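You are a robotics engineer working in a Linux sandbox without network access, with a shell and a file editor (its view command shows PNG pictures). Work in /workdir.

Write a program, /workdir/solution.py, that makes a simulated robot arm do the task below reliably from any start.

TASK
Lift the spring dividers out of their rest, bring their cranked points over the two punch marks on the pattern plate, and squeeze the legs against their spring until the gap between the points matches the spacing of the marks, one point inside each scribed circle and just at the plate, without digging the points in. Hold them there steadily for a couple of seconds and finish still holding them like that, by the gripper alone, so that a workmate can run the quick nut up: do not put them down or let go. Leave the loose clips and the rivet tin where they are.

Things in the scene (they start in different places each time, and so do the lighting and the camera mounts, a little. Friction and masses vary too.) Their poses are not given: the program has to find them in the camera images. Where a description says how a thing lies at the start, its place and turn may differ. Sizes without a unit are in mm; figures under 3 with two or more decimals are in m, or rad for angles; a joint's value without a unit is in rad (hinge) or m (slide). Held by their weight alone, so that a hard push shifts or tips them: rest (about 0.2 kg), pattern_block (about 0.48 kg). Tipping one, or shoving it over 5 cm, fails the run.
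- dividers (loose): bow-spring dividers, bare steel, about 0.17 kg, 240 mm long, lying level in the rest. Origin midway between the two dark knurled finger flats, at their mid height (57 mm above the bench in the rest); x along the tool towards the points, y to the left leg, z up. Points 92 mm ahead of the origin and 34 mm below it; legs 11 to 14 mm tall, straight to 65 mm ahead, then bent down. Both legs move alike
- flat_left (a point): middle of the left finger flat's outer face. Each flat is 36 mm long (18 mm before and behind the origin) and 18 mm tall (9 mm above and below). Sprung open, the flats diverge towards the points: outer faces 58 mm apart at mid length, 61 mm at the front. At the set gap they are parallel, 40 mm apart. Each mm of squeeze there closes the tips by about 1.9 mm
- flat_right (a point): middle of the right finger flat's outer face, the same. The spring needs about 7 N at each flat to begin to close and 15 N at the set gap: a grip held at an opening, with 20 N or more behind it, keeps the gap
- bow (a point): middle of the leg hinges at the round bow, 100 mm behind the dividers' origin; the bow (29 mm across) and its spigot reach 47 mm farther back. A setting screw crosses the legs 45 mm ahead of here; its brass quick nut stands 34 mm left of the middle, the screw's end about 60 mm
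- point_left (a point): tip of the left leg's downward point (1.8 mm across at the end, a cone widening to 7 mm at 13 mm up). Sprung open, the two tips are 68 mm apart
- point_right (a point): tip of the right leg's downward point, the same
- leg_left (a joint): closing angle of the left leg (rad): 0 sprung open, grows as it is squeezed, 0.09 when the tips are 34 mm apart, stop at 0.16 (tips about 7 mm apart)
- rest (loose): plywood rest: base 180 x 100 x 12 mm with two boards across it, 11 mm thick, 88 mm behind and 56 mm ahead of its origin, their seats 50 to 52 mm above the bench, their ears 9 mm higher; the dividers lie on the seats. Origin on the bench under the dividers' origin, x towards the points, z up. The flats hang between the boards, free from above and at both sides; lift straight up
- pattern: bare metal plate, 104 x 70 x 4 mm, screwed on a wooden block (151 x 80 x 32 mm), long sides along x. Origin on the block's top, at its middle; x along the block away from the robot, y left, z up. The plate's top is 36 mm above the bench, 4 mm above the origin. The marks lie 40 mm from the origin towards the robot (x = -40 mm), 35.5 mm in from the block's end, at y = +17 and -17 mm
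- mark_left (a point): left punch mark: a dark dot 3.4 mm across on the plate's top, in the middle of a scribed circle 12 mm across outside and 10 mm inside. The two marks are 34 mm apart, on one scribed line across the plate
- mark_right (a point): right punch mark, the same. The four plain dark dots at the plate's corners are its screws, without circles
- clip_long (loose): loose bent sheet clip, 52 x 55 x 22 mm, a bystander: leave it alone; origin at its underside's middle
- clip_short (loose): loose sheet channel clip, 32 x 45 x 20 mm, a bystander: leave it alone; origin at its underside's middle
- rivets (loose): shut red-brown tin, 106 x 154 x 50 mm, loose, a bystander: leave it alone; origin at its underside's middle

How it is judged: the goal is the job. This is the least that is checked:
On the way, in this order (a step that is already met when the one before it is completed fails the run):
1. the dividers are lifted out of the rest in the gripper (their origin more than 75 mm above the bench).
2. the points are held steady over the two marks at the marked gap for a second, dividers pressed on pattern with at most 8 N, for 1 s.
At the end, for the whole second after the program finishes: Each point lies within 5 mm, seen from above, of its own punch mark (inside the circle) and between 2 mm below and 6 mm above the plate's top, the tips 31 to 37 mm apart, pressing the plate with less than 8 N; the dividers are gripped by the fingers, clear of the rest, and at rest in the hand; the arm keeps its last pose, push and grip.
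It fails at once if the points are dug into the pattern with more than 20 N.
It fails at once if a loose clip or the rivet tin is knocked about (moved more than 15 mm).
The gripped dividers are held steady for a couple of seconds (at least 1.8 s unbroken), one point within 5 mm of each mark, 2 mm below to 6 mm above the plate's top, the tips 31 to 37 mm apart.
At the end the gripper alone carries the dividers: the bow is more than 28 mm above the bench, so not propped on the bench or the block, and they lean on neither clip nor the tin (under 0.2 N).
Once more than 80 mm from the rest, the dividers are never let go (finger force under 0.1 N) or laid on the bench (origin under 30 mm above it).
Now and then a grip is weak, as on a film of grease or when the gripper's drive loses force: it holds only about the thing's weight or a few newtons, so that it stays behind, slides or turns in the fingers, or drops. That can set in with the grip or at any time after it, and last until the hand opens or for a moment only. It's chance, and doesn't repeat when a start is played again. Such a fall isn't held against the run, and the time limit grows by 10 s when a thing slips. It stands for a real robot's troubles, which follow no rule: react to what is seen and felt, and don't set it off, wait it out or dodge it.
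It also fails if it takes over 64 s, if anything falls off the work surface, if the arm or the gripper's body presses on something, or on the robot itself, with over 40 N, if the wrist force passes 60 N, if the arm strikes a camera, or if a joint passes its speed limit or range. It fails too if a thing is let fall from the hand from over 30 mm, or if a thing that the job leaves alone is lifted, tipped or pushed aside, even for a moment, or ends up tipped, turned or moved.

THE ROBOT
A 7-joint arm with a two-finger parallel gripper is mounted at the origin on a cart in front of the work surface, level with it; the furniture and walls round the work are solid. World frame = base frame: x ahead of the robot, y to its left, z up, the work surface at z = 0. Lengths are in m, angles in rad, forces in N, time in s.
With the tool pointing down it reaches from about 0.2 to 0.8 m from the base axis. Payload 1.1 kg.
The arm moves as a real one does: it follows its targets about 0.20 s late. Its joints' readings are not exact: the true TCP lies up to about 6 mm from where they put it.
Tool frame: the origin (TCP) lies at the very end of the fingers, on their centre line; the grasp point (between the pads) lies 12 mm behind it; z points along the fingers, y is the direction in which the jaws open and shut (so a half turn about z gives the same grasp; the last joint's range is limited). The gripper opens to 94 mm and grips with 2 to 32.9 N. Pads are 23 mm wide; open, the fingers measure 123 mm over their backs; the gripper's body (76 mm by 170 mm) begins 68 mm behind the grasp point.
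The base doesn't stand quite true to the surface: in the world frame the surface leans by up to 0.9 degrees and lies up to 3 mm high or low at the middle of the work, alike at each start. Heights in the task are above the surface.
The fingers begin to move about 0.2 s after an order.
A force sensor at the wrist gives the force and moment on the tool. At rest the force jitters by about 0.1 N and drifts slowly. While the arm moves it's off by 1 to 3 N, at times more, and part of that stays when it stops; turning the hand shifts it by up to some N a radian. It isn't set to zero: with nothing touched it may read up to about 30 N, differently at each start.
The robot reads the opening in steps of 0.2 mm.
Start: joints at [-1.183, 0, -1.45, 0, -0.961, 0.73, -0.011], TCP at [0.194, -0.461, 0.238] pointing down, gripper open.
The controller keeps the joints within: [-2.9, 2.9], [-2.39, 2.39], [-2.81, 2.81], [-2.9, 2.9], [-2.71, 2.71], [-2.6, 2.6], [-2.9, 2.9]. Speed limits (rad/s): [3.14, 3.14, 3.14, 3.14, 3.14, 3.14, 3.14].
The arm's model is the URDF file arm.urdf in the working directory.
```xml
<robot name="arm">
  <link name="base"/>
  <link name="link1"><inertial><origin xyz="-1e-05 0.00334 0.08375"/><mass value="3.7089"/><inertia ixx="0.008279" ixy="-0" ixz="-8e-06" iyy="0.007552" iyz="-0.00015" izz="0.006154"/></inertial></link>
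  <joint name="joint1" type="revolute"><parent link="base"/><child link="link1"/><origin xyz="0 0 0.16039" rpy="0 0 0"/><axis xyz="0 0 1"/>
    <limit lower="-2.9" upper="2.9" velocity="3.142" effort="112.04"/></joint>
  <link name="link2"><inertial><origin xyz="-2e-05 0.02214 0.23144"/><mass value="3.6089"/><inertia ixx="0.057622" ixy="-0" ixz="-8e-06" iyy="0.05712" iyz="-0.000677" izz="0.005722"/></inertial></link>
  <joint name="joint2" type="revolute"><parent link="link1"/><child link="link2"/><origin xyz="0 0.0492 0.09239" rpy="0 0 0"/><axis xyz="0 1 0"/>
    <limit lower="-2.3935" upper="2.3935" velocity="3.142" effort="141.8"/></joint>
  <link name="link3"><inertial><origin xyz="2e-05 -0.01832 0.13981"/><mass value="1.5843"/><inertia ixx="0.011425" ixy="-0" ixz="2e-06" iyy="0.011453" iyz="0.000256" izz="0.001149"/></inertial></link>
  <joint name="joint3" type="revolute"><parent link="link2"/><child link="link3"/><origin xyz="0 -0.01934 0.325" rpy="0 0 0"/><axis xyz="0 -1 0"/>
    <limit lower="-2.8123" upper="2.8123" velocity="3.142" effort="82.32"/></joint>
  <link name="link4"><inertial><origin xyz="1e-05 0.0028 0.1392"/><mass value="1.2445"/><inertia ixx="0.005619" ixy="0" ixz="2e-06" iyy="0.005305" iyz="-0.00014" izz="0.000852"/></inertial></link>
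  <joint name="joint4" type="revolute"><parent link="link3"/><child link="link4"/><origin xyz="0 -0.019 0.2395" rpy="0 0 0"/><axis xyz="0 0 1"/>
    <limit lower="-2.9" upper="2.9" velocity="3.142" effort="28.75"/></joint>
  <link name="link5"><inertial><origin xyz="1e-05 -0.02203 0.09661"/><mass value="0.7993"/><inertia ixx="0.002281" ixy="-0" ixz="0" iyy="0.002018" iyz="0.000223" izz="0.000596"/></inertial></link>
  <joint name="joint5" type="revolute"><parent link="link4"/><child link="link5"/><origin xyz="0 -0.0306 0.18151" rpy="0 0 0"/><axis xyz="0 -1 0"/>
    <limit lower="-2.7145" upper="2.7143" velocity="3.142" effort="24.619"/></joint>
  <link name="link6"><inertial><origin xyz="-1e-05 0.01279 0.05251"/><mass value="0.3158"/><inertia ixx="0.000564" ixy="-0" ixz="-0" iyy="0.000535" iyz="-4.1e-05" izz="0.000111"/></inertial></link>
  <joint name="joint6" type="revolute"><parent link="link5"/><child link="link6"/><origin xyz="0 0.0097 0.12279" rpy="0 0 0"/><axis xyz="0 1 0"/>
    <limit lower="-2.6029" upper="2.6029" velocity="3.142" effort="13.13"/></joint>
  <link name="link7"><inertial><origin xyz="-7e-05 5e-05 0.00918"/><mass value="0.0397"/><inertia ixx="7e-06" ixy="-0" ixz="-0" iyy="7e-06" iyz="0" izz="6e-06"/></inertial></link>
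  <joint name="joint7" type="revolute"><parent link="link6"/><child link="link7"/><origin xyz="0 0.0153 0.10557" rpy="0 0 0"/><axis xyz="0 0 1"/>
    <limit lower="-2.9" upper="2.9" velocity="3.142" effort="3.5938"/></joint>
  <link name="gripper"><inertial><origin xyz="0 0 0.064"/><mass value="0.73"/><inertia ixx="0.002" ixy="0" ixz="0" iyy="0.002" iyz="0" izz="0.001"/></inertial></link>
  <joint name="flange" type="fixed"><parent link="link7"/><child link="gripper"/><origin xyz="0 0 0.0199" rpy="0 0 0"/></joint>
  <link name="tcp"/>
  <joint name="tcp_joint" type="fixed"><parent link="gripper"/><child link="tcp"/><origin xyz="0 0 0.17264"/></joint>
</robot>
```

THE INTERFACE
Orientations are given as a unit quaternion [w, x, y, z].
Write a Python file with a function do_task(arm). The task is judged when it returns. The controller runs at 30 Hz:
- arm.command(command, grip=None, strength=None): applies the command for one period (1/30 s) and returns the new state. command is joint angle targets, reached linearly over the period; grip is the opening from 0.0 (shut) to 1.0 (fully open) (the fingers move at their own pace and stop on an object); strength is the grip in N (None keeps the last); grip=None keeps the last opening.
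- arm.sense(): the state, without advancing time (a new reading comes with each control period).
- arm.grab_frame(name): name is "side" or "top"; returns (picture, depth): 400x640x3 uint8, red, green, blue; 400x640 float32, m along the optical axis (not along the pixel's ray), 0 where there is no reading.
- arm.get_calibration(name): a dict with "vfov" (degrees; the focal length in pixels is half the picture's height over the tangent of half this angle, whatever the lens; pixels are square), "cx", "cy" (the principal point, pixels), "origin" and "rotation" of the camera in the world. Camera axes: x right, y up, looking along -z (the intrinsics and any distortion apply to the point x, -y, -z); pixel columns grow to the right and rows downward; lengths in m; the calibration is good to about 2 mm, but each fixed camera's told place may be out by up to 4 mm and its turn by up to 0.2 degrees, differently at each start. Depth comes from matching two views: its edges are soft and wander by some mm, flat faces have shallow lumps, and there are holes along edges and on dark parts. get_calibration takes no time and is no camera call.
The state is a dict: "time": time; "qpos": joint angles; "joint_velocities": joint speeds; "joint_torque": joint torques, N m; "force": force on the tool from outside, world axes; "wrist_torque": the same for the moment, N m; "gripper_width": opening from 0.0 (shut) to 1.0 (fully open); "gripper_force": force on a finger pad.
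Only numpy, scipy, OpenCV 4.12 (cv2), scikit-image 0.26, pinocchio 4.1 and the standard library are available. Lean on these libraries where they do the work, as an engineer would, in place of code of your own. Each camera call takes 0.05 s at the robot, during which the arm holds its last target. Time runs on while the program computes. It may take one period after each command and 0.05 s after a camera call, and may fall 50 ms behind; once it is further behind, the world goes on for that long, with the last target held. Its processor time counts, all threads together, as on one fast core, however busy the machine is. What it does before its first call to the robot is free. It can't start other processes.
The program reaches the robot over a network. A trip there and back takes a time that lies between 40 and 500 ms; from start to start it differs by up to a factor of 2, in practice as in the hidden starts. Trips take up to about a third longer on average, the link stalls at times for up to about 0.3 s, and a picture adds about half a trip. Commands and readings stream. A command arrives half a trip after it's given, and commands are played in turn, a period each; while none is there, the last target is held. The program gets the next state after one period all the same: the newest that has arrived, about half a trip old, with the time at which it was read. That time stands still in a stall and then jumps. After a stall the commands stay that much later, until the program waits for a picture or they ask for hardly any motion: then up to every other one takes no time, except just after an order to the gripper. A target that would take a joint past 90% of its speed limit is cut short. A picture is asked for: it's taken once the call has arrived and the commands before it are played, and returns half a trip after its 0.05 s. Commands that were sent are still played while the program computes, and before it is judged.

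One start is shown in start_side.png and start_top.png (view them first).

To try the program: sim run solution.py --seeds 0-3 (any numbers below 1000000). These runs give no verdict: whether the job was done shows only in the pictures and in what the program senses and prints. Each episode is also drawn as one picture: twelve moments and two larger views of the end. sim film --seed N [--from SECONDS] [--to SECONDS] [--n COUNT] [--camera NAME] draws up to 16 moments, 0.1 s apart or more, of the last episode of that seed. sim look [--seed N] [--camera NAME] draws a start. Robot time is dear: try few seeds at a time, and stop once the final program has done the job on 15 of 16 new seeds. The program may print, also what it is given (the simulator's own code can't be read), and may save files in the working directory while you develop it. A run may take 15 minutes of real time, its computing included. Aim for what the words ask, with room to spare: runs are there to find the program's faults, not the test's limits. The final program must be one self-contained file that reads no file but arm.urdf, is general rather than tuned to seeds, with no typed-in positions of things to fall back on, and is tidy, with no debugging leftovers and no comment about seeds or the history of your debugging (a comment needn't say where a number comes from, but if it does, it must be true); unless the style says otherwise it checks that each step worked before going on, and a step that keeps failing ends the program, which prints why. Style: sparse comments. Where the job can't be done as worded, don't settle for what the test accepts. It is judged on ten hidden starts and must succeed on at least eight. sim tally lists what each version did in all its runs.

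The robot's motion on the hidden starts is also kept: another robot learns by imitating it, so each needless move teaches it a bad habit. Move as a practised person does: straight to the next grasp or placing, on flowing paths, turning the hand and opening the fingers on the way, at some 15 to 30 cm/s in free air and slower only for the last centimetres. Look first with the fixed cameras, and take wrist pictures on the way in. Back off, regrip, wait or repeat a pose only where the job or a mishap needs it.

View /workdir/start_side.png

View /workdir/start_top.png

```bash
cd /workdir; ls -la; cat arm.urdf | head -50; sim --help; sim run --help; sim look --help; sim film --help; nproc
```

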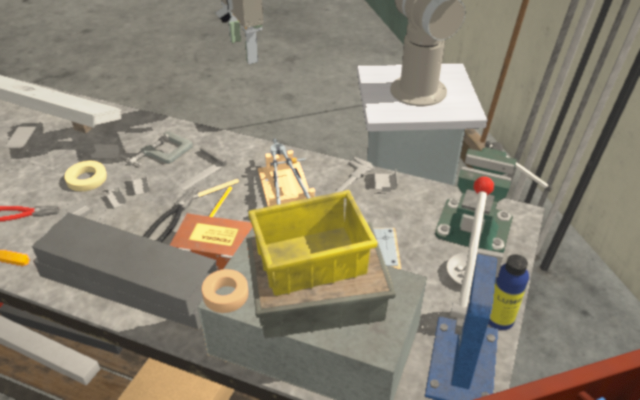

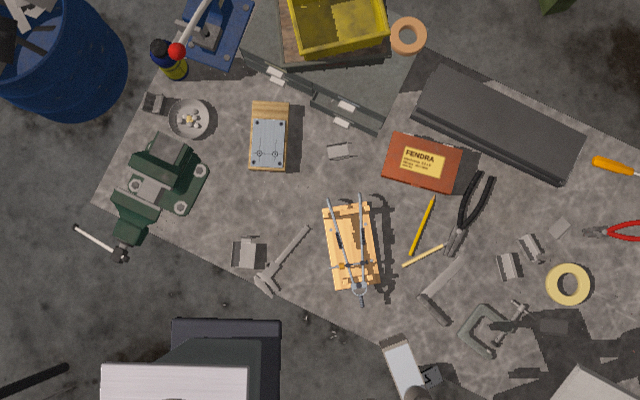

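```text
total 760
drwxr-xr-x  3 agent agent   4096 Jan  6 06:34 .
drwxr-xr-x 23 root  root    4096 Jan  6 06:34 ..
-rw-r--r--  1 agent agent   3451 Jan  1  1970 arm.urdf
drwxr-xr-x  2 agent agent   4096 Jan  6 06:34 pics
-rw-r--r--  1 agent agent 311215 Jan  1  1970 start_side.png
-rw-r--r--  1 agent agent 446903 Jan  1  1970 start_top.png
<robot name="arm">
  <link name="base"/>
  <link name="link1"><inertial><origin xyz="-1e-05 0.00334 0.08375"/><mass value="3.7089"/><inertia ixx="0.008279" ixy="-0" ixz="-8e-06" iyy="0.007552" iyz="-0.00015" izz="0.006154"/></inertial></link>
  <joint name="joint1" type="revolute"><parent link="base"/><child link="link1"/><origin xyz="0 0 0.16039" rpy="0 0 0"/><axis xyz="0 0 1"/>
    <limit lower="-2.9" upper="2.9" velocity="3.142" effort="112.04"/></joint>
  <link name="link2"><inertial><origin xyz="-2e-05 0.02214 0.23144"/><mass value="3.6089"/><inertia ixx="0.057622" ixy="-0" ixz="-8e-06" iyy="0.05712" iyz="-0.000677" izz="0.005722"/></inertial></link>
  <joint name="joint2" type="revolute"><parent link="link1"/><child link="link2"/><origin xyz="0 0.0492 0.09239" rpy="0 0 0"/><axis xyz="0 1 0"/>
    <limit lower="-2.3935" upper="2.3935" velocity="3.142" effort="141.8"/></joint>
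  <link name="link3"><inertial><origin xyz="2e-05 -0.01832 0.13981"/><mass value="1.5843"/><inertia ixx="0.011425" ixy="-0" ixz="2e-06" iyy="0.011453" iyz="0.000256" izz="0.001149"/></inertial></link>
  <joint name="joint3" type="revolute"><parent link="link2"/><child link="link3"/><origin xyz="0 -0.01934 0.325" rpy="0 0 0"/><axis xyz="0 -1 0"/>
    <limit lower="-2.8123" upper="2.8123" velocity="3.142" effort="82.32"/></joint>
  <link name="link4"><inertial><origin xyz="1e-05 0.0028 0.1392"/><mass value="1.2445"/><inertia ixx="0.005619" ixy="0" ixz="2e-06" iyy="0.005305" iyz="-0.00014" izz="0.000852"/></inertial></link>
  <joint name="joint4" type="revolute"><parent link="link3"/><child link="link4"/><origin xyz="0 -0.019 0.2395" rpy="0 0 0"/><axis xyz="0 0 1"/>
    <limit lower="-2.9" upper="2.9" velocity="3.142" effort="28.75"/></joint>
  <link name="link5"><inertial><origin xyz="1e-05 -0.02203 0.09661"/><mass value="0.7993"/><inertia ixx="0.002281" ixy="-0" ixz="0" iyy="0.002018" iyz="0.000223" izz="0.000596"/></inertial></link>
  <joint name="joint5" type="revolute"><parent link="link4"/><child link="link5"/><origin xyz="0 -0.0306 0.18151" rpy="0 0 0"/><axis xyz="0 -1 0"/>
    <limit lower="-2.7145" upper="2.7143" velocity="3.142" effort="24.619"/></joint>
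  <link name="link6"><inertial><origin xyz="-1e-05 0.01279 0.05251"/><mass value="0.3158"/><inertia ixx="0.000564" ixy="-0" ixz="-0" iyy="0.000535" iyz="-4.1e-05" izz="0.000111"/></inertial></link>
  <joint name="joint6" type="revolute"><parent link="link5"/><child link="link6"/><origin xyz="0 0.0097 0.12279" rpy="0 0 0"/><axis xyz="0 1 0"/>
    <limit lower="-2.6029" upper="2.6029" velocity="3.142" effort="13.13"/></joint>
  <link name="link7"><inertial><origin xyz="-7e-05 5e-05 0.00918"/><mass value="0.0397"/><inertia ixx="7e-06" ixy="-0" ixz="-0" iyy="7e-06" iyz="0" izz="6e-06"/></inertial></link>
  <joint name="joint7" type="revolute"><parent link="link6"/><child link="link7"/><origin xyz="0 0.0153 0.10557" rpy="0 0 0"/><axis xyz="0 0 1"/>
    <limit lower="-2.9" upper="2.9" velocity="3.142" effort="3.5938"/></joint>
  <link name="gripper"><inertial><origin xyz="0 0 0.064"/><mass value="0.73"/><inertia ixx="0.002" ixy="0" ixz="0" iyy="0.002" iyz="0" izz="0.001"/></inertial></link>
  <joint name="flange" type="fixed"><parent link="link7"/><child link="gripper"/><origin xyz="0 0 0.0199" rpy="0 0 0"/></joint>
  <link name="tcp"/>
  <joint name="tcp_joint" type="fixed"><parent link="gripper"/><child link="tcp"/><origin xyz="0 0 0.17264"/></joint>
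</robot>usage: sim [-h] {run,look,film,tally} ...

positional arguments:
  {run,look,film,tally}

options:
  -h, --help            show this help message and exit
usage: sim run [-h] [--seeds SEEDS] [--film] program

positional arguments:
  program

options:
  -h, --help     show this help message and exit
  --seeds SEEDS
  --film
usage: sim look [-h] [--seed SEED] [--camera CAMERA]

options:
  -h, --help       show this help message and exit
  --seed SEED
  --camera CAMERA
usage: sim film [-h] [--seed SEED] [--from START] [--to STOP] [--n N]
                [--camera CAMERA]

options:
  -h, --help       show this help message and exit
  --seed SEED
  --from START
  --to STOP
  --n N
  --camera CAMERA
4
```

```bash
cd /workdir; mkdir -p data; cat > grab.py <<'E'
import numpy as np, pickle, time, os
def do_task(arm):
    out={}
    s=arm.sense(); print(s)
    for n in ('top','side'):
        out[n+'_cal']=arm.get_calibration(n); print(out[n+'_cal'])
        out[n]=[]
        for i in range(3):
            out[n].append(arm.grab_frame(n)); print(arm.sense()['time'])
    out['s']=s
    k=len(os.listdir('data'))
    pickle.dump(out,open('data/g%d_%d.pkl'%(k,int(abs(s['force'][0])*1000)),'wb'))
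E
sim run grab.py --seeds 0-3; ls data pics; sim tally
```

```text
seed 0: ran (2.58 s)
  peaks (forces smoothed over 0.04 s; joint_speed as a share of its limit): {'wrist_N': 0.02, 'joint_speed': 0.0}
  printed:
    {'time': 0.0, 'qpos': array([-1.18350992e+00,  9.73956747e-04, -1.45150777e+00,  8.88634013e-05,
           -9.61324016e-01,  7.29593841e-01, -1.04870089e-02]), 'joint_velocities': array([-3.61003104e-03, -1.49857568e-03, -3.11501737e-03, -3.01512826e-05,
            3.01092019e-03,  7.00649276e-03,  6.15788515e-04]), 'joint_torque': array([ 6.46235910e-02, -1.56372701e+01,  2.05842856e+01, -4.18003600e-01,
            1.39414016e+00, -2.65407634e-02,  3.75494783e-03]), 'force': array([  3.85372125,   7.49585635, -12.56123661]), 'wrist_torque': array([ 0.27181161, -0.25090841, -0.06791671]), 'gripper_force': 0.0, 'gripper_width': 1.0007554798893383}
    {'vfov': 34.998382623284385, 'cx': 325.331206656454, 'cy': 209.01825009616243, 'origin': array([ 0.43348841, -0.28900182,  1.37715736]), 'rotation': array([ 0.70828379,  0.01979793, -0.02032423, -0.70535739])}
    0.15
    0.375
    0.5833
    {'vfov': 35.48675482624512, 'cx': 317.660362696323, 'cy': 198.39662490557484, 'origin': array([ 1.49434831, -0.35010955,  0.90666286]), 'rotation': array([0.65438071, 0.30261842, 0.2980878 , 0.62558104])}
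    0.8083
    1.0167
    1.2333
seed 1: ran (2.74 s)
  peaks (forces smoothed over 0.04 s; joint_speed as a share of its limit): {'wrist_N': 0.02, 'joint_speed': 0.0}
  printed:
    {'time': 0.0, 'qpos': array([-1.18350173e+00,  9.81462252e-04, -1.45151919e+00,  8.07114031e-05,
           -9.61321703e-01,  7.29615503e-01, -1.05031965e-02]), 'joint_velocities': array([-0.00307704, -0.00014498,  0.00383885,  0.00312298,  0.00346844,
            0.00423987,  0.00166001]), 'joint_torque': array([ 6.51807989e-02, -1.56331240e+01,  2.05862788e+01, -4.13068064e-01,
            1.39783351e+00, -2.49483488e-02,  3.69003017e-03]), 'force': array([ 1.14084674, -7.08255988, -3.23737255]), 'wrist_torque': array([-0.08775334, -0.01848878, -0.00399449]), 'gripper_force': 0.0, 'gripper_width': 1.0007554798893383}
    {'vfov': 34.998382623284385, 'cx': 325.331206656454, 'cy': 209.01825009616243, 'origin': array([ 0.43572223, -0.30044508,  1.37424022]), 'rotation': array([-0.70017677, -0.00893912,  0.01371038,  0.71378191])}
    0.1833
    0.425
    0.6667
    {'vfov': 35.48675482624512, 'cx': 317.660362696323, 'cy': 198.39662490557484, 'origin': array([ 1.51200065, -0.34492821,  0.92953261]), 'rotation': array([0.65167293, 0.29713008, 0.29444298, 0.63272383])}
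    0.9
    1.1417
    1.3833
seed 2: ran (2.73 s)
  peaks (forces smoothed over 0.04 s; joint_speed as a share of its limit): {'wrist_N': 0.02, 'joint_speed': 0.0}
  printed:
    {'time': 0.0, 'qpos': array([-1.18349070e+00,  9.81742573e-04, -1.45151393e+00,  8.80996849e-05,
           -9.61330613e-01,  7.29622074e-01, -1.04977385e-02]), 'joint_velocities': array([ 0.00230687,  0.00130926,  0.00208784, -0.00268734,  0.0030185 ,
            0.00238011,  0.00053334]), 'joint_torque': array([ 6.45487927e-02, -1.56369297e+01,  2.05800821e+01, -4.18048825e-01,
            1.39527605e+00, -2.62593697e-02, -7.29775881e-04]), 'force': array([ -0.28733705,  -2.75107048, -10.76282569]), 'wrist_torque': array([-0.02650342,  0.158355  , -0.04084669]), 'gripper_force': 0.0, 'gripper_width': 1.0007554798893383}
    {'vfov': 34.998382623284385, 'cx': 325.331206656454, 'cy': 209.01825009616243, 'origin': array([ 0.42038734, -0.30703433,  1.40095408]), 'rotation': array([-0.69643784, -0.02022644,  0.01742425,  0.71712036])}
    0.1667
    0.4167
    0.6583
    {'vfov': 35.48675482624512, 'cx': 317.660362696323, 'cy': 198.39662490557484, 'origin': array([ 1.51649742, -0.35120877,  0.92423619]), 'rotation': array([0.6632221 , 0.30372563, 0.29200689, 0.61856218])}
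    0.8833
    1.1167
    1.3667
seed 3: ran (2.7 s)
  peaks (forces smoothed over 0.04 s; joint_speed as a share of its limit): {'wrist_N': 0.02, 'joint_speed': 0.0}
  printed:
    {'time': 0.0, 'qpos': array([-1.18349865e+00,  9.80268980e-04, -1.45152211e+00,  8.71689778e-05,
           -9.61310680e-01,  7.29611188e-01, -1.04951561e-02]), 'joint_velocities': array([ 4.04323465e-04,  2.02861371e-03, -8.15720944e-04, -1.83871216e-03,
            1.25265486e-03, -7.44467381e-04,  5.80249796e-05]), 'joint_torque': array([ 6.87582222e-02, -1.56351591e+01,  2.05822467e+01, -4.21835313e-01,
            1.39516825e+00, -2.38528364e-02,  4.55535075e-03]), 'force': array([ 3.51879252, -0.049117  ,  0.26030995]), 'wrist_torque': array([-0.00046279, -0.04747074, -0.03226645]), 'gripper_force': 0.0, 'gripper_width': 1.0007554798893383}
    {'vfov': 34.998382623284385, 'cx': 325.331206656454, 'cy': 209.01825009616243, 'origin': array([ 0.43584454, -0.30758123,  1.39620752]), 'rotation': array([-0.70245458, -0.01574405,  0.01243691,  0.71144572])}
    0.175
    0.4167
    0.65
    {'vfov': 35.48675482624512, 'cx': 317.660362696323, 'cy': 198.39662490557484, 'origin': array([ 1.49408405, -0.3545557 ,  0.92070378]), 'rotation': array([0.65522586, 0.30449318, 0.28023561, 0.63200551])}
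    0.875
    1.1083
    1.3417
4 run
data:
g0_3518.pkl
g1_287.pkl
g2_3853.pkl
g3_1140.pkl

pics:
version 1, grab.py: 4 runs, on seeds 0-3; peak wrist force 0 N, highest fall 0 mm, largest shift of a thing to be left alone 0 mm
The program as it stands hasn't run.
```

```bash
cd /workdir; cat > v.py <<'E'
import pickle,glob,numpy as np,cv2
from scipy.spatial.transform import Rotation as Ro
def cam(c):
    q=c['rotation'];R=Ro.from_quat([q[1],q[2],q[3],q[0]]).as_matrix()@np.diag([1,-1,-1])
    return R,np.array(c['origin']),200/np.tan(np.radians(c['vfov'])/2),c['cx'],c['cy']
def cloud(c,d):
    R,o,f,cx,cy=cam(c);v,u=np.mgrid[:400,:640]
    return np.stack([(u-cx)/f*d,(v-cy)/f*d,d],-1)@R.T+o
if __name__=='__main__':
  rows=[];rs=[]
  for fn in sorted(glob.glob('data/g*.pkl')):
    D=pickle.load(open(fn,'rb'))
    for n,L in(('top',rows),('side',rs)):
        im,d=D[n][0];P=cloud(D[n+'_cal'],d)
        h=cv2.applyColorMap(np.clip((P[...,2]+.02)/.1*255,0,255).astype('u1'),cv2.COLORMAP_JET);h[d==0]=0
        L.append(np.hstack([im[...,::-1],h]))
  cv2.imwrite('pics/t.png',np.vstack(rows));cv2.imwrite('pics/s.png',np.vstack(rs))
E
python3 v.py
```

View /workdir/pics/t.png

View /workdir/pics/s.png

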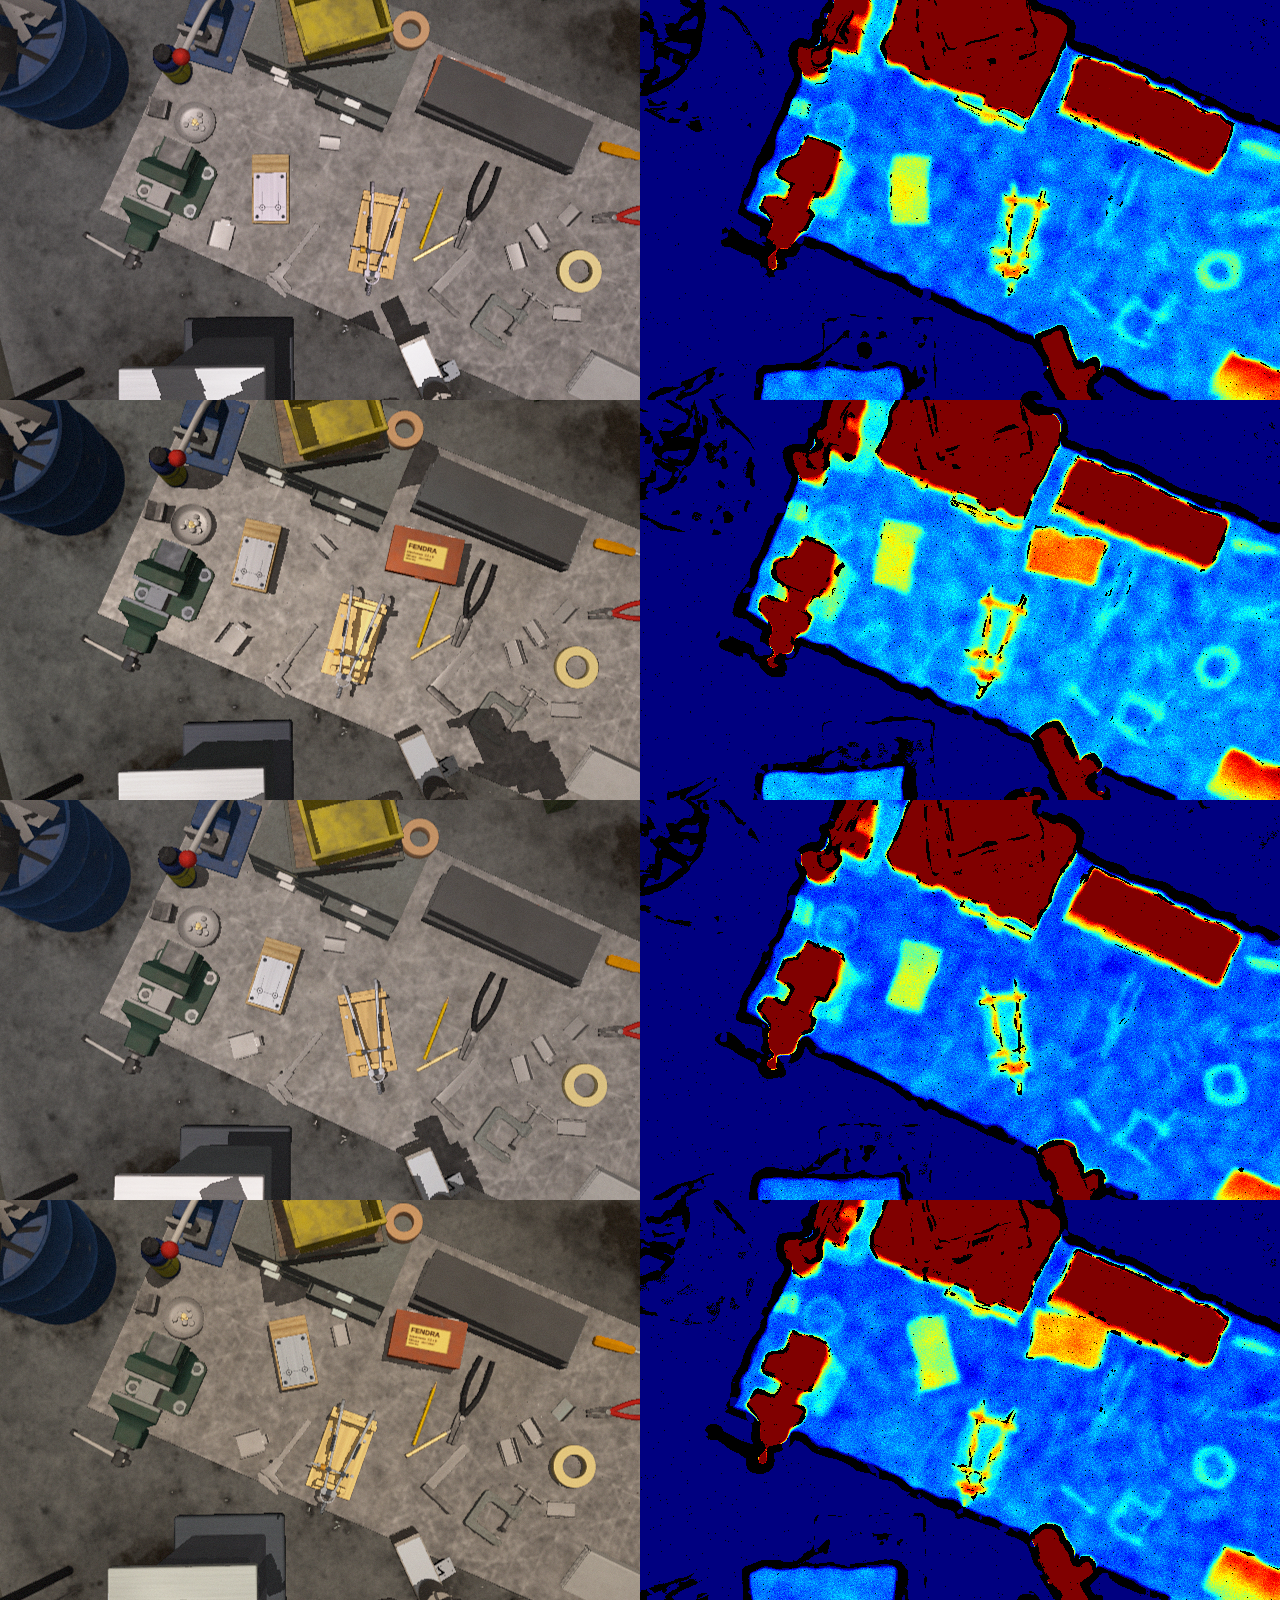

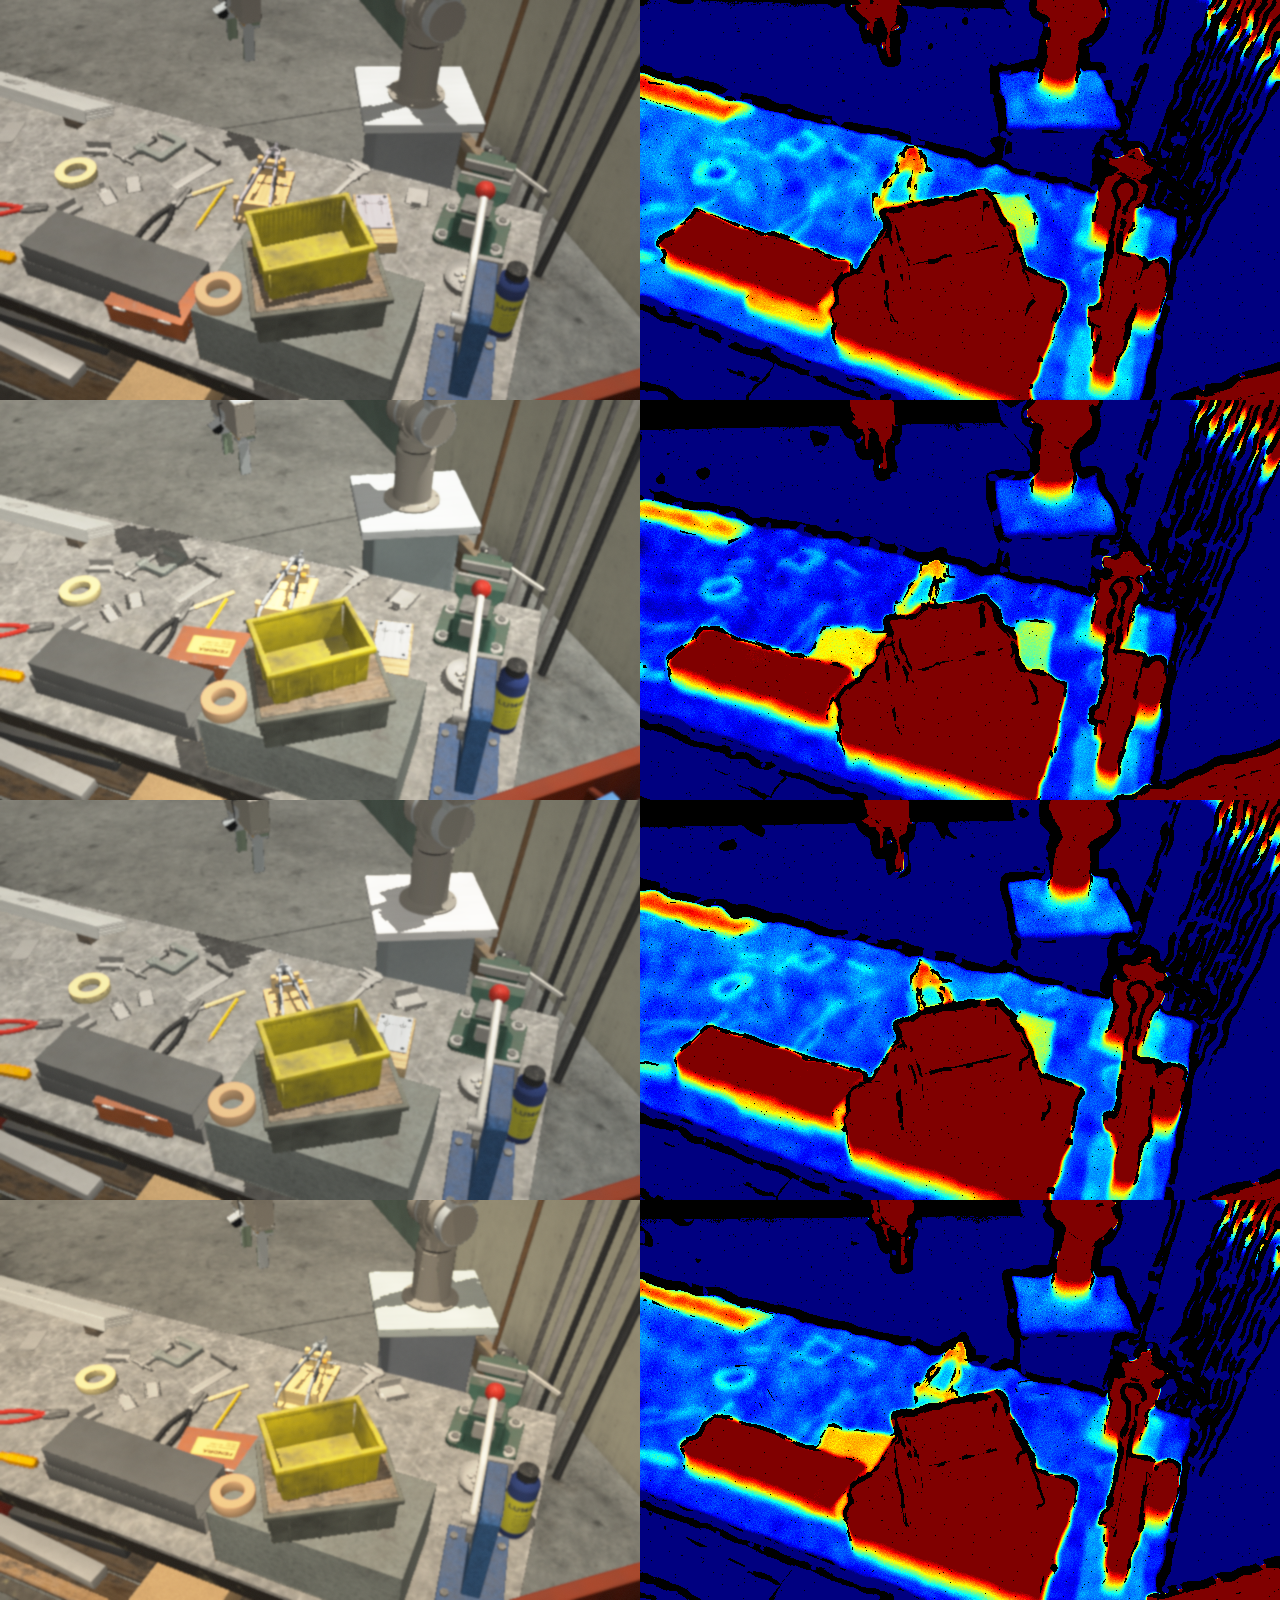

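```bash
cd /workdir; cat > v2.py <<'E'
from v import *
def ortho(c,im,x,y,z,half=.15,res=.0005):
    R,o,f,cx,cy=cam(c);a=np.arange(-half,half,res)
    X,Y=np.meshgrid(x-a,y-a,indexing='ij')
    p=(np.stack([X,Y,X*0+z],-1)-o)@R
    return cv2.remap(im,(p[...,0]/p[...,2]*f+cx).astype('f4'),(p[...,1]/p[...,2]*f+cy).astype('f4'),cv2.INTER_CUBIC)
if __name__=='__main__':
  rows=[]
  for fn,(a,b) in zip(sorted(glob.glob('data/g*.pkl')),[((380,235),(270,190)),((355,240),(257,158)),((367,235),(275,175)),((340,252),(293,155))]):
    D=pickle.load(open(fn,'rb'));c=D['top_cal'];im,d=D['top'][0];P=cloud(c,d)
    A=np.median(P[a[1]-9:a[1]+9,a[0]-9:a[0]+9].reshape(-1,3),0);B=np.median(P[b[1]-9:b[1]+9,b[0]-9:b[0]+9].reshape(-1,3),0);print(A,B)
    print(np.std(im.astype(float)-D['top'][1][0]),np.median(abs(d-D['top'][1][1])))
    rows.append(np.hstack([ortho(c,im,*A[:2],.06),ortho(c,im,*B[:2],.036,.075,.00025)])[...,::-1])
  cv2.imwrite('pics/t.png',np.vstack(rows[:2]));cv2.imwrite('pics/s.png',np.vstack(rows[2:]))
E
python3 v2.py
```

View /workdir/pics/t.png

View /workdir/pics/s.png

```text
[ 0.43495323 -0.41778926  0.01657856] [ 0.53334502 -0.18234958  0.04079473]
3.5757642089079713 0.0043019056
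[ 0.42524906 -0.36296332  0.02191648] [ 0.60867424 -0.15749194  0.04070817]
3.6293607411383255 0.0044009686
[ 0.45548864 -0.37745521  0.01793664] [ 0.58248045 -0.18158761  0.03677802]
3.5783121825354898 0.004303813
[ 0.38854301 -0.33777464  0.01684937] [ 0.59546337 -0.24265093  0.03371795]
3.596716751242747 0.004241824
```

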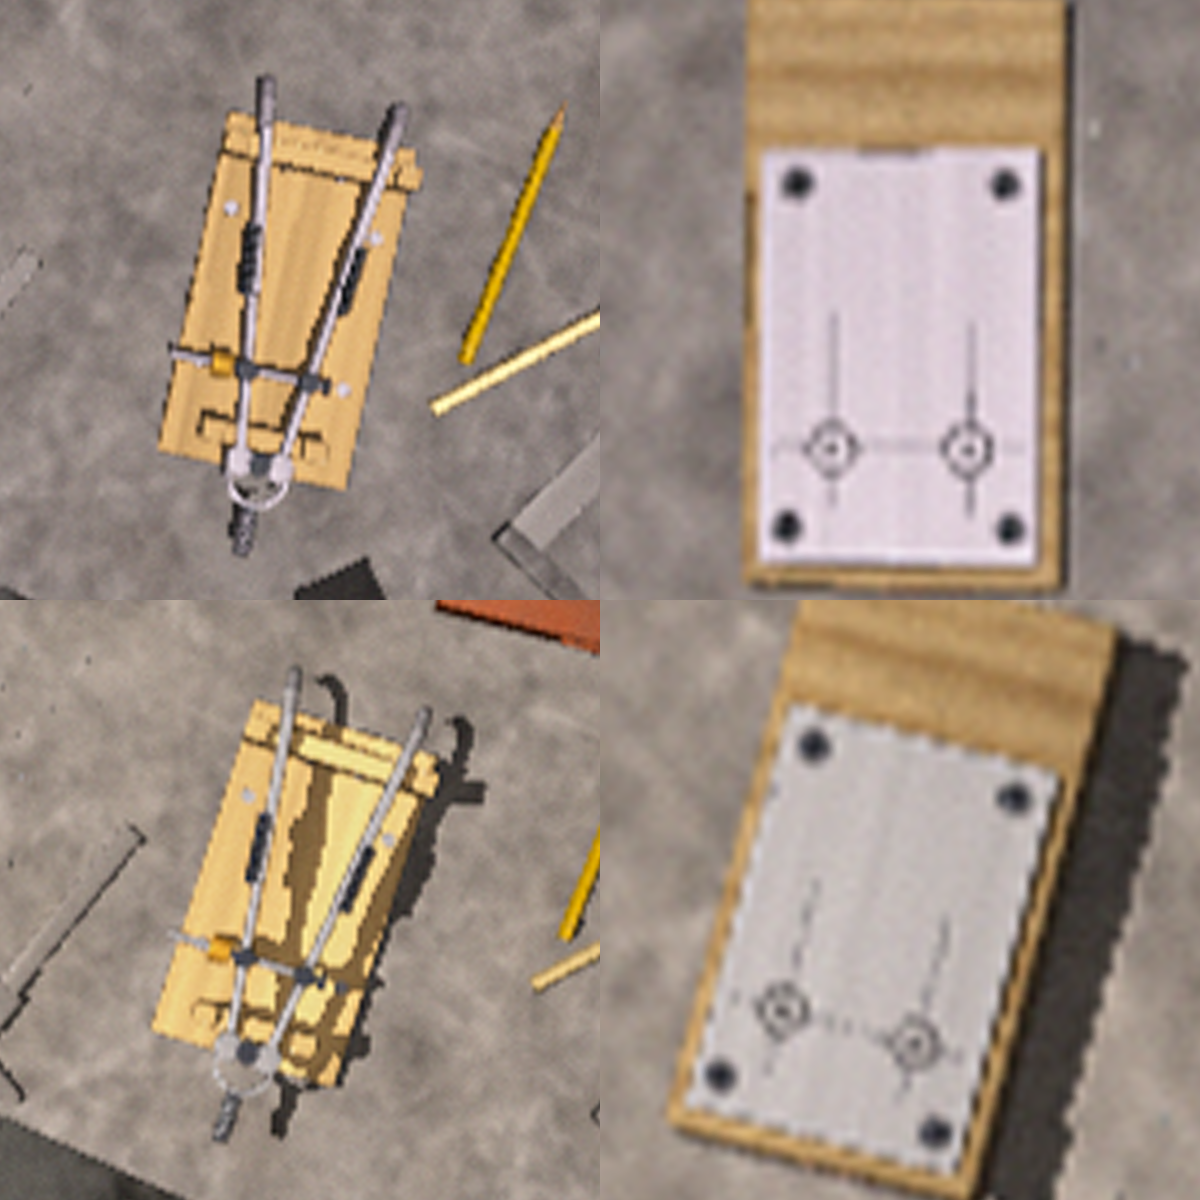

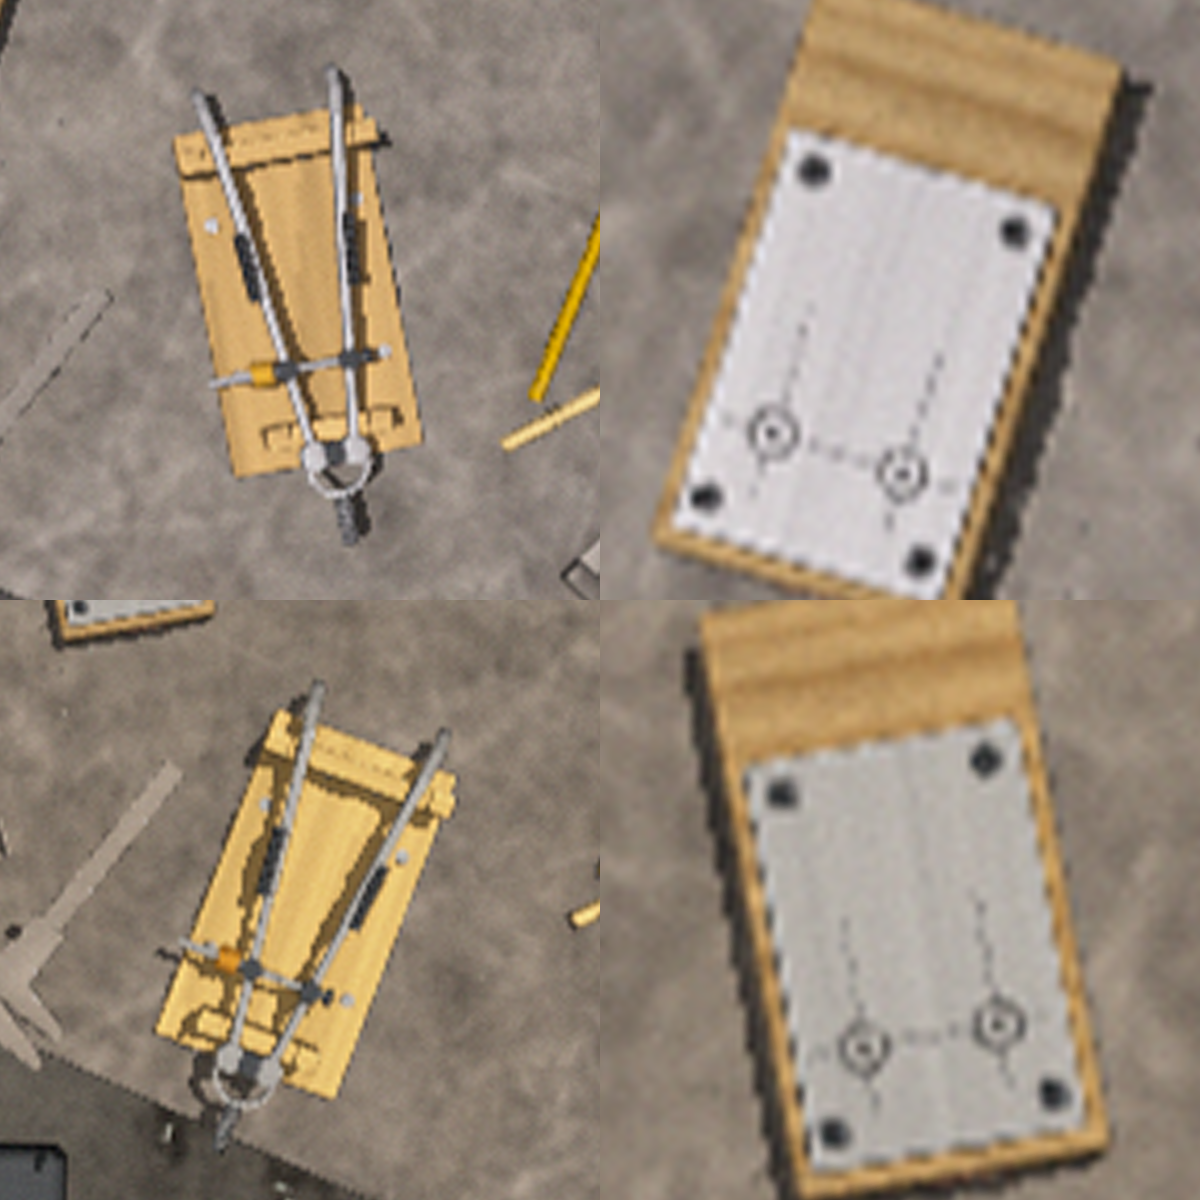

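```bash
cd /workdir; cat > v3.py <<'E'
from v import *
def view(c,im,x,y,z,yaw,hx,hy,res):
    R,o,f,cx,cy=cam(c)
    X,Y=np.meshgrid(np.arange(-hx,hx+1e-9,res),-np.arange(-hy,hy+1e-9,res))
    p=(np.stack([x+X*np.cos(yaw)-Y*np.sin(yaw),y+X*np.sin(yaw)+Y*np.cos(yaw),X*0+z],-1)-o)@R
    return cv2.remap(im,(p[...,0]/p[...,2]*f+cx).astype('f4'),(p[...,1]/p[...,2]*f+cy).astype('f4'),cv2.INTER_CUBIC)
def grid(im,hx,hy,res):
    im=im.copy()
    for x in range(-200,200,10):
        u=int(round((x/1e3+hx)/res));cv2.line(im,(u,0),(u,8 if x%50 else 25),(255,0,0));cv2.line(im,(0,int(round((x/1e3+hy)/res))),(8 if x%50 else 25,int(round((x/1e3+hy)/res))),(255,0,0))
    return im
if __name__=='__main__':
  C=[(0.43495,-0.41779),(0.42525,-0.36296),(0.45549,-0.37746),(0.38854,-0.33777)]
  F=[((249,260),(351,282),(260,466)),((259,248),(358,280),(246,452)),((246,268),(353,249),(334,453)),((272,262),(370,298),(247,466))]
  out=[]
  for fn,c0,f in zip(sorted(glob.glob('data/g*.pkl')),C,F):
    D=pickle.load(open(fn,'rb'));c=D['top_cal'];im=np.mean([a for a,_ in D['top']],0).astype('u1')
    w=np.array([(c0[0]+.15-v*.0005,c0[1]+.15-u*.0005) for u,v in f]);o=w[:2].mean(0);d=o-w[2];yaw=np.arctan2(d[1],d[0]);print(o,yaw,np.hypot(*d))
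    out.append(view(c,im,*o,.06,yaw,.16,.07,.00025))
  cv2.imwrite('pics/t.png',np.vstack([grid(np.mean(out,0).astype('u1'),.16,.07,.00025),out[0],out[3]])[...,::-1])
E
python3 v3.py
```

View /workdir/pics/t.png

```text
[ 0.44945 -0.41779] -0.20232162837830397 0.0995301461869719
[ 0.44325 -0.36721] -0.32095246996911814 0.09905837925183307
[ 0.47624 -0.37721] 0.17555196417715885 0.09876803632754887
[ 0.39854 -0.34827] -0.37865109167147726 0.100089959536409
```

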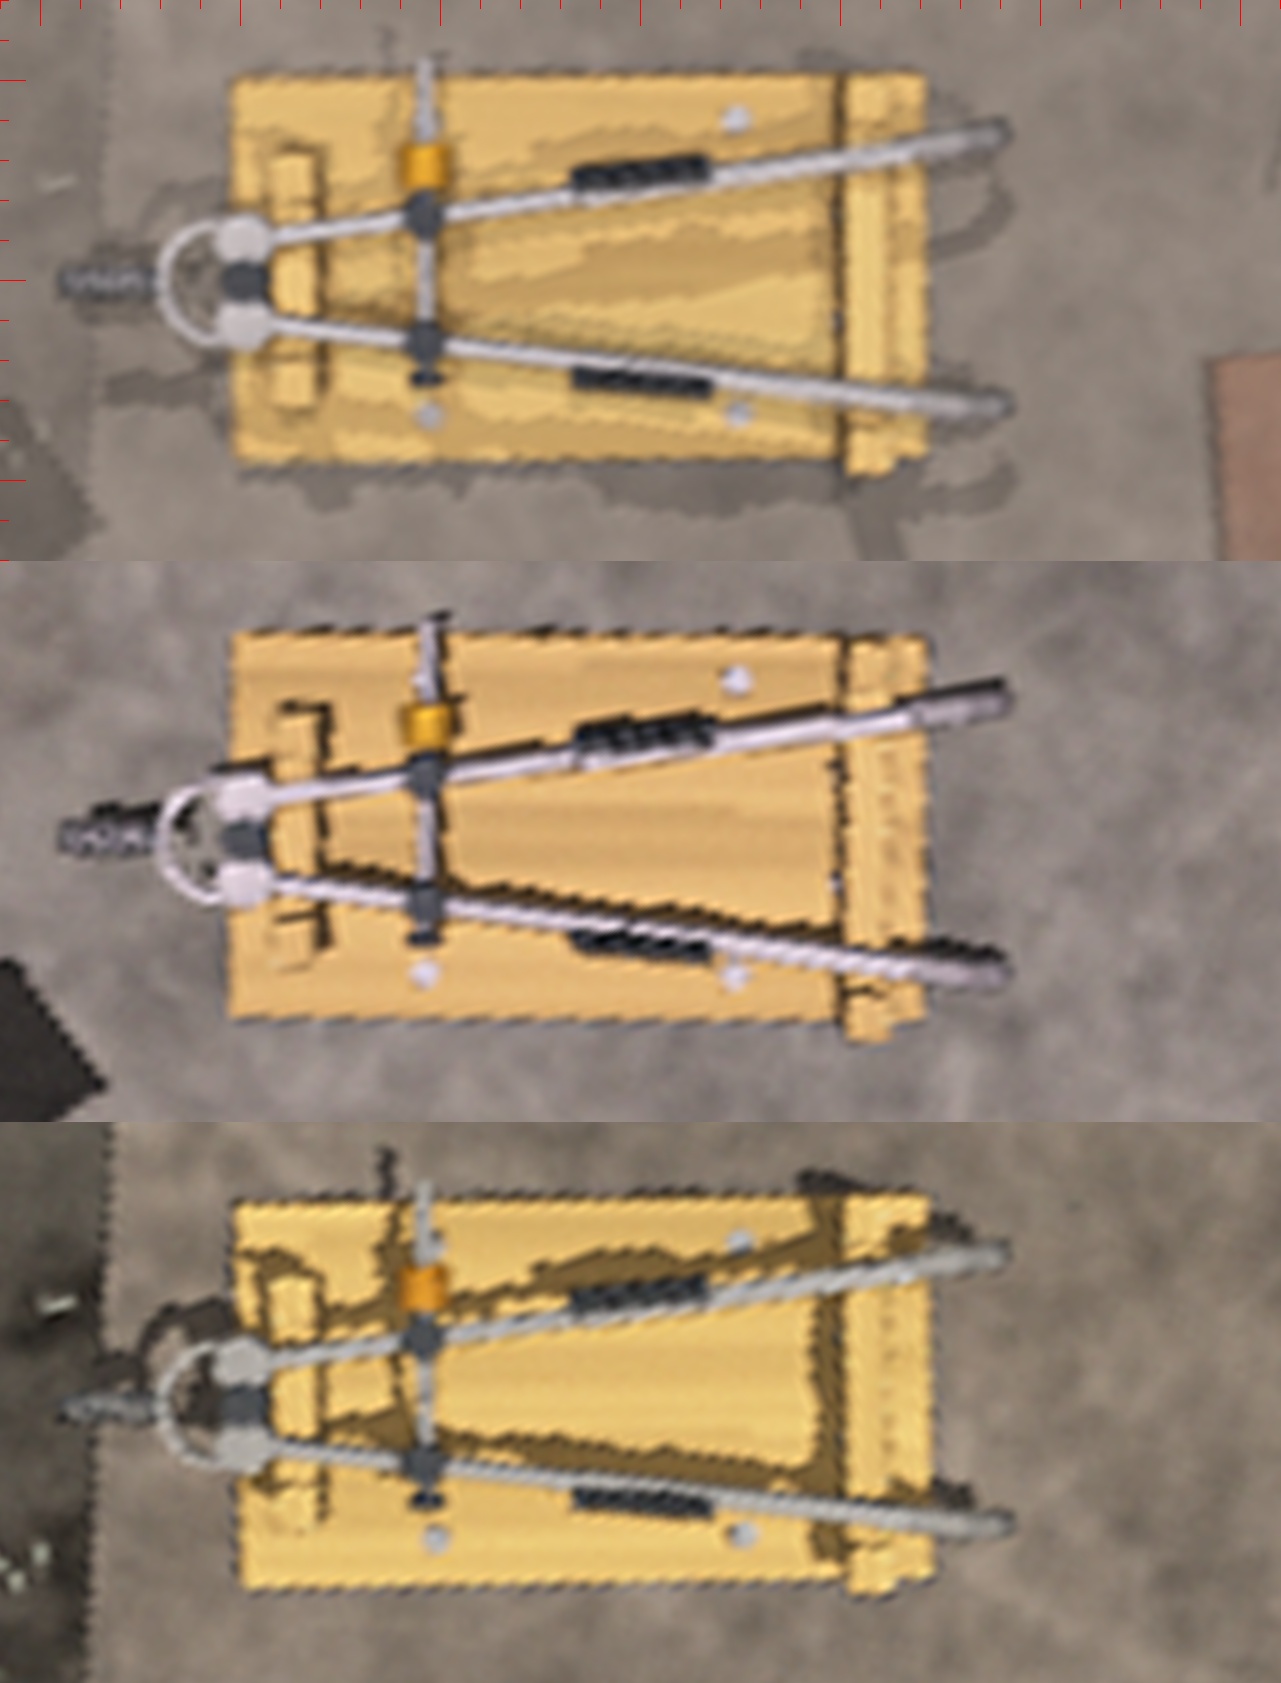

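```bash
cd /workdir; cat > lib.py <<'E'
import cv2
import numpy as np
import pinocchio as pin
from scipy import ndimage, optimize
from scipy.spatial.transform import Rotation
cv2.setNumThreads(1)
MM=1e-3; DT=1/30
def rot(axis,a): return Rotation.from_euler(axis,a).as_matrix()
class Camera:
    def __init__(s,cal):
        w,x,y,z=cal['rotation']
        s.R=Rotation.from_quat([x,y,z,w]).as_matrix()@np.diag([1,-1,-1]); s.o=np.array(cal['origin'],float)
        s.f=200/np.tan(np.radians(cal['vfov'])/2); s.c=np.array([cal['cx'],cal['cy']])
    def project(s,P):
        p=(P-s.o)@s.R; return p[...,:2]/p[...,2:]*s.f+s.c
    def cloud(s,d):
        v,u=np.mgrid[:d.shape[0],:d.shape[1]]
        return np.stack([(u-s.c[0])/s.f*d,(v-s.c[1])/s.f*d,d],-1)@s.R.T+s.o
    def sample(s,img,P):
        uv=s.project(P); return ndimage.map_coordinates(img,[uv[...,1],uv[...,0]],order=1,mode='nearest')
def bench_plane(P,ok):
    p=P[ok&(abs(P[...,2])<.02)&(P[...,0]>.3)&(np.hypot(P[...,0],P[...,1])<.9)][::5]
    A=np.c_[p[:,:2],np.ones(len(p))]; keep=np.ones(len(p),bool)
    for tol in (.01,.007,.005,.005,.005):
        c=np.linalg.lstsq(A[keep],p[keep,2],rcond=None)[0]; keep=abs(A@c-p[:,2])<tol
    return c
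def frame(plane,x,y,yaw,h):
    n=np.array([-plane[0],-plane[1],1]); n/=np.linalg.norm(n)
    ex=np.array([np.cos(yaw),np.sin(yaw),0]); ex[2]=plane[:2]@ex[:2]; ex/=np.linalg.norm(ex)
    return pin.SE3(np.c_[ex,np.cross(n,ex),n],np.array([x,y,plane@[x,y,1]+h]))
def apply(T,p): return p@T.rotation.T+T.translation
def rects(mask,P,size,tol):
    n,lab,st,_=cv2.connectedComponentsWithStats(mask.astype('u1'))
    for i in range(1,n):
        if not 1200<st[i,4]<7000: continue
        c,(a,b),ang=cv2.minAreaRect((P[lab==i][:,:2]/MM).astype('f4'))
        if a<b:a,b,ang=b,a,ang+90
        if abs(a-size[0])<tol and abs(b-size[1])<tol: yield c[0]*MM,c[1]*MM,np.radians(ang)
def plate_template():
    X,Y=np.meshgrid(np.arange(-26,73,1.),np.arange(-32,33,1.));Y0=Y;Y=abs(Y)
    r=np.hypot(X,Y-17)
    d=np.maximum.reduce([np.hypot(X-66.3,Y-26)<3.6,np.hypot(X+19.5,Y-28)<3.6,r<1.7,abs(r-5.5)<.5]).astype(float)
    t=-ndimage.gaussian_filter(d,1.1)
    return np.stack([X,Y0,0*X],-1)[::2,::2].reshape(-1,3)*MM,t[::2,::2].ravel()
def ncc(a,b):
    a=a-a.mean();b=b-b.mean();return a@b/np.sqrt((a@a)*(b@b)+1e-12)
def refine(score,x0,step):
    x0=np.array(x0,float);step=np.array(step,float)
    r=optimize.minimize(lambda u:-score(x0+u*step),0*x0,method='Nelder-Mead',options=dict(initial_simplex=np.vstack([0*x0,np.eye(len(x0))]),xatol=.03,fatol=1))
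    return x0+r.x*step,-r.fun
def find_plate(cam,im,P,H,plane):
    g=im.astype('f4').mean(2);pts,t=plate_template();best=(None,-1)
    for x,y,a in rects(cv2.morphologyEx(((H>.02)&(H<.046)).astype('u1'),cv2.MORPH_OPEN,np.ones((7,7))),P,(151,80),22):
        for yaw in (a,a+np.pi):
            v=[x-.04*np.cos(yaw),y-.04*np.sin(yaw),yaw]
            for s in (2,0.01):
                gs=cv2.GaussianBlur(g,(0,0),s)
                v,sc=refine(lambda v:ncc(cam.sample(gs,apply(frame(plane,*v,.036),pts)),t),v,[.003,.003,.04])
            if sc>best[1]:best=(v,sc)
    return best
def leg_y(x,closing): return 11+(x+99)*(.1215-closing)
def div_template(closing=0):
    pts=[];w=[]
    for s in (1,-1):
        for x in list(np.arange(-88,-62,3))+list(np.arange(-45,66,3)):
            y=leg_y(x,closing)
            pts+=[(x,s*y,6),(x,s*(y+5),6),(x,s*(y-5),6)];w+=[(1,0),(-.5,0),(-.5,0)]
        for x in np.arange(-16,17,2):
            y=leg_y(x,closing);pts+=[(x,s*(y+3.5),9)];w+=[(0,1)]
        for x in (-23,-21,21,23):
            pts+=[(x,s*(leg_y(x,closing)+4),9)];w+=[(0,-1)]
        for a in np.arange(0,6.2,.785):
            c,n=np.cos(a),np.sin(a)
            pts+=[(-99+4.5*c,s*11+4.5*n,7),(-54+3*c,s*leg_y(-54,closing)+3*n,8)];w+=[(1,0),(-1,1)]
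    for a in np.arange(0,6.2,.785): pts+=[(-99+3*np.cos(a),3*np.sin(a),7)];w+=[(-1,1)]
    for y in list(range(-9,10,2))+list(range(37,54,2)):
        pts+=[(-54,y,2),(-59,y,2),(-49,y,2)];w+=[(1,0),(-.5,0),(-.5,0)]
    return np.array(pts)*MM,np.array(w,float)
def survey(cam,im,d):
    P=cam.cloud(d);ok=d>0;plane=bench_plane(P,ok)
    h=np.where(ok,P[...,2]-P[...,:2]@plane[:2]-plane[2],0)
    H=cv2.GaussianBlur(h,(0,0),1.2)/(cv2.GaussianBlur(ok*1.,(0,0),1.2)+1e-6)
    v,sc=find_plate(cam,im,P,H,plane)
    pl=frame(plane,*v,.036)
    white=np.array([np.median(cam.sample(im[...,k].astype('f4'),apply(pl,plate_template()[0]))) for k in range(3)])
    n=im/white
    steel=np.clip((n[...,2]-.55)/.35,0,1);dark=np.clip((.55-n[...,0])/.25,0,1)
    wood=(n[...,0]>1.5*n[...,2])&(n[...,1]>.68*n[...,0])&(n[...,1]<.92*n[...,0])&(n[...,2]>.25*n[...,0])
    wood=cv2.morphologyEx(cv2.morphologyEx(wood.astype('u1'),cv2.MORPH_CLOSE,np.ones((7,7))),cv2.MORPH_OPEN,np.ones((9,9)))
    ray=cam.cloud(np.ones_like(d))-cam.o;Q=cam.o+ray*((.015-cam.o[2])/ray[...,2:])
    pts,w=div_template();best=(None,-1e9)
    for x,y,a in rects(wood,Q,(183,103),22):
        for yaw in (a,a+np.pi):
            u=[x+.012*np.cos(yaw),y+.012*np.sin(yaw),yaw]
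            for s in (2,.5):
                A,B=cv2.GaussianBlur(steel,(0,0),s),cv2.GaussianBlur(dark,(0,0),s)
                def f(u):
                    p=apply(frame(plane,*u,.057),pts);return cam.sample(A,p)@w[:,0]+cam.sample(B,p)@w[:,1]
                u,s2=refine(f,u,[.003,.003,.04])
            if s2>best[1]:best=(u,s2)
    print('plane',plane,'plate',v,sc,'div',best,'white',white)
    return plane,pl,frame(plane,*best[0],.057)
class Kin:
    def __init__(s):
        s.m=pin.buildModelFromUrdf('arm.urdf');s.d=s.m.createData();s.f=s.m.getFrameId('tcp')
    def fk(s,q):
        pin.framesForwardKinematics(s.m,s.d,np.asarray(q,float));return s.d.oMf[s.f].copy()
    def ik(s,T,q):
        q=np.array(q,float)
        for _ in range(30):
            e=pin.log6(s.fk(q).actInv(T)).vector
            if np.linalg.norm(e)<1e-6:break
            J=pin.computeFrameJacobian(s.m,s.d,q,s.f,pin.LOCAL)
            q+=J.T@np.linalg.solve(J@J.T+1e-6*np.eye(6),e)
        return q
E
cat > t1.py <<'E'
from lib import *
import pickle,glob,time
K=Kin();q0=[-1.183, 0, -1.45, 0, -0.961, 0.73, -0.011];print(K.fk(q0))
for fn in sorted(glob.glob('data/g*.pkl')):
    D=pickle.load(open(fn,'rb'));cam=Camera(D['top_cal']);t=time.time()
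    plane,pl,dv=survey(cam,*D['top'][0]);print(time.time()-t)
    c2=Camera(D['side_cal']);d=D['side'][0][1];print('side plane',bench_plane(c2.cloud(d),d>0)@[.5,-.3,1],plane@[.5,-.3,1])
E
python3 t1.py
```

```text
  R =
   -0.388309     0.921529  0.000224112
    0.921529     0.388309 -0.000548646
-0.000592618 -6.51906e-06           -1
  p =  0.193966 -0.460937  0.238952

Traceback (most recent call last):
  File "/workdir/t1.py", line 6, in <module>
    plane,pl,dv=survey(cam,*D['top'][0]);print(time.time()-t)
                ~~~~~~^^^^^^^^^^^^^^^^^^
  File "/workdir/lib.py", line 84, in survey
    pl=frame(plane,*v,.036)
TypeError: Value after * must be an iterable, not NoneType
```

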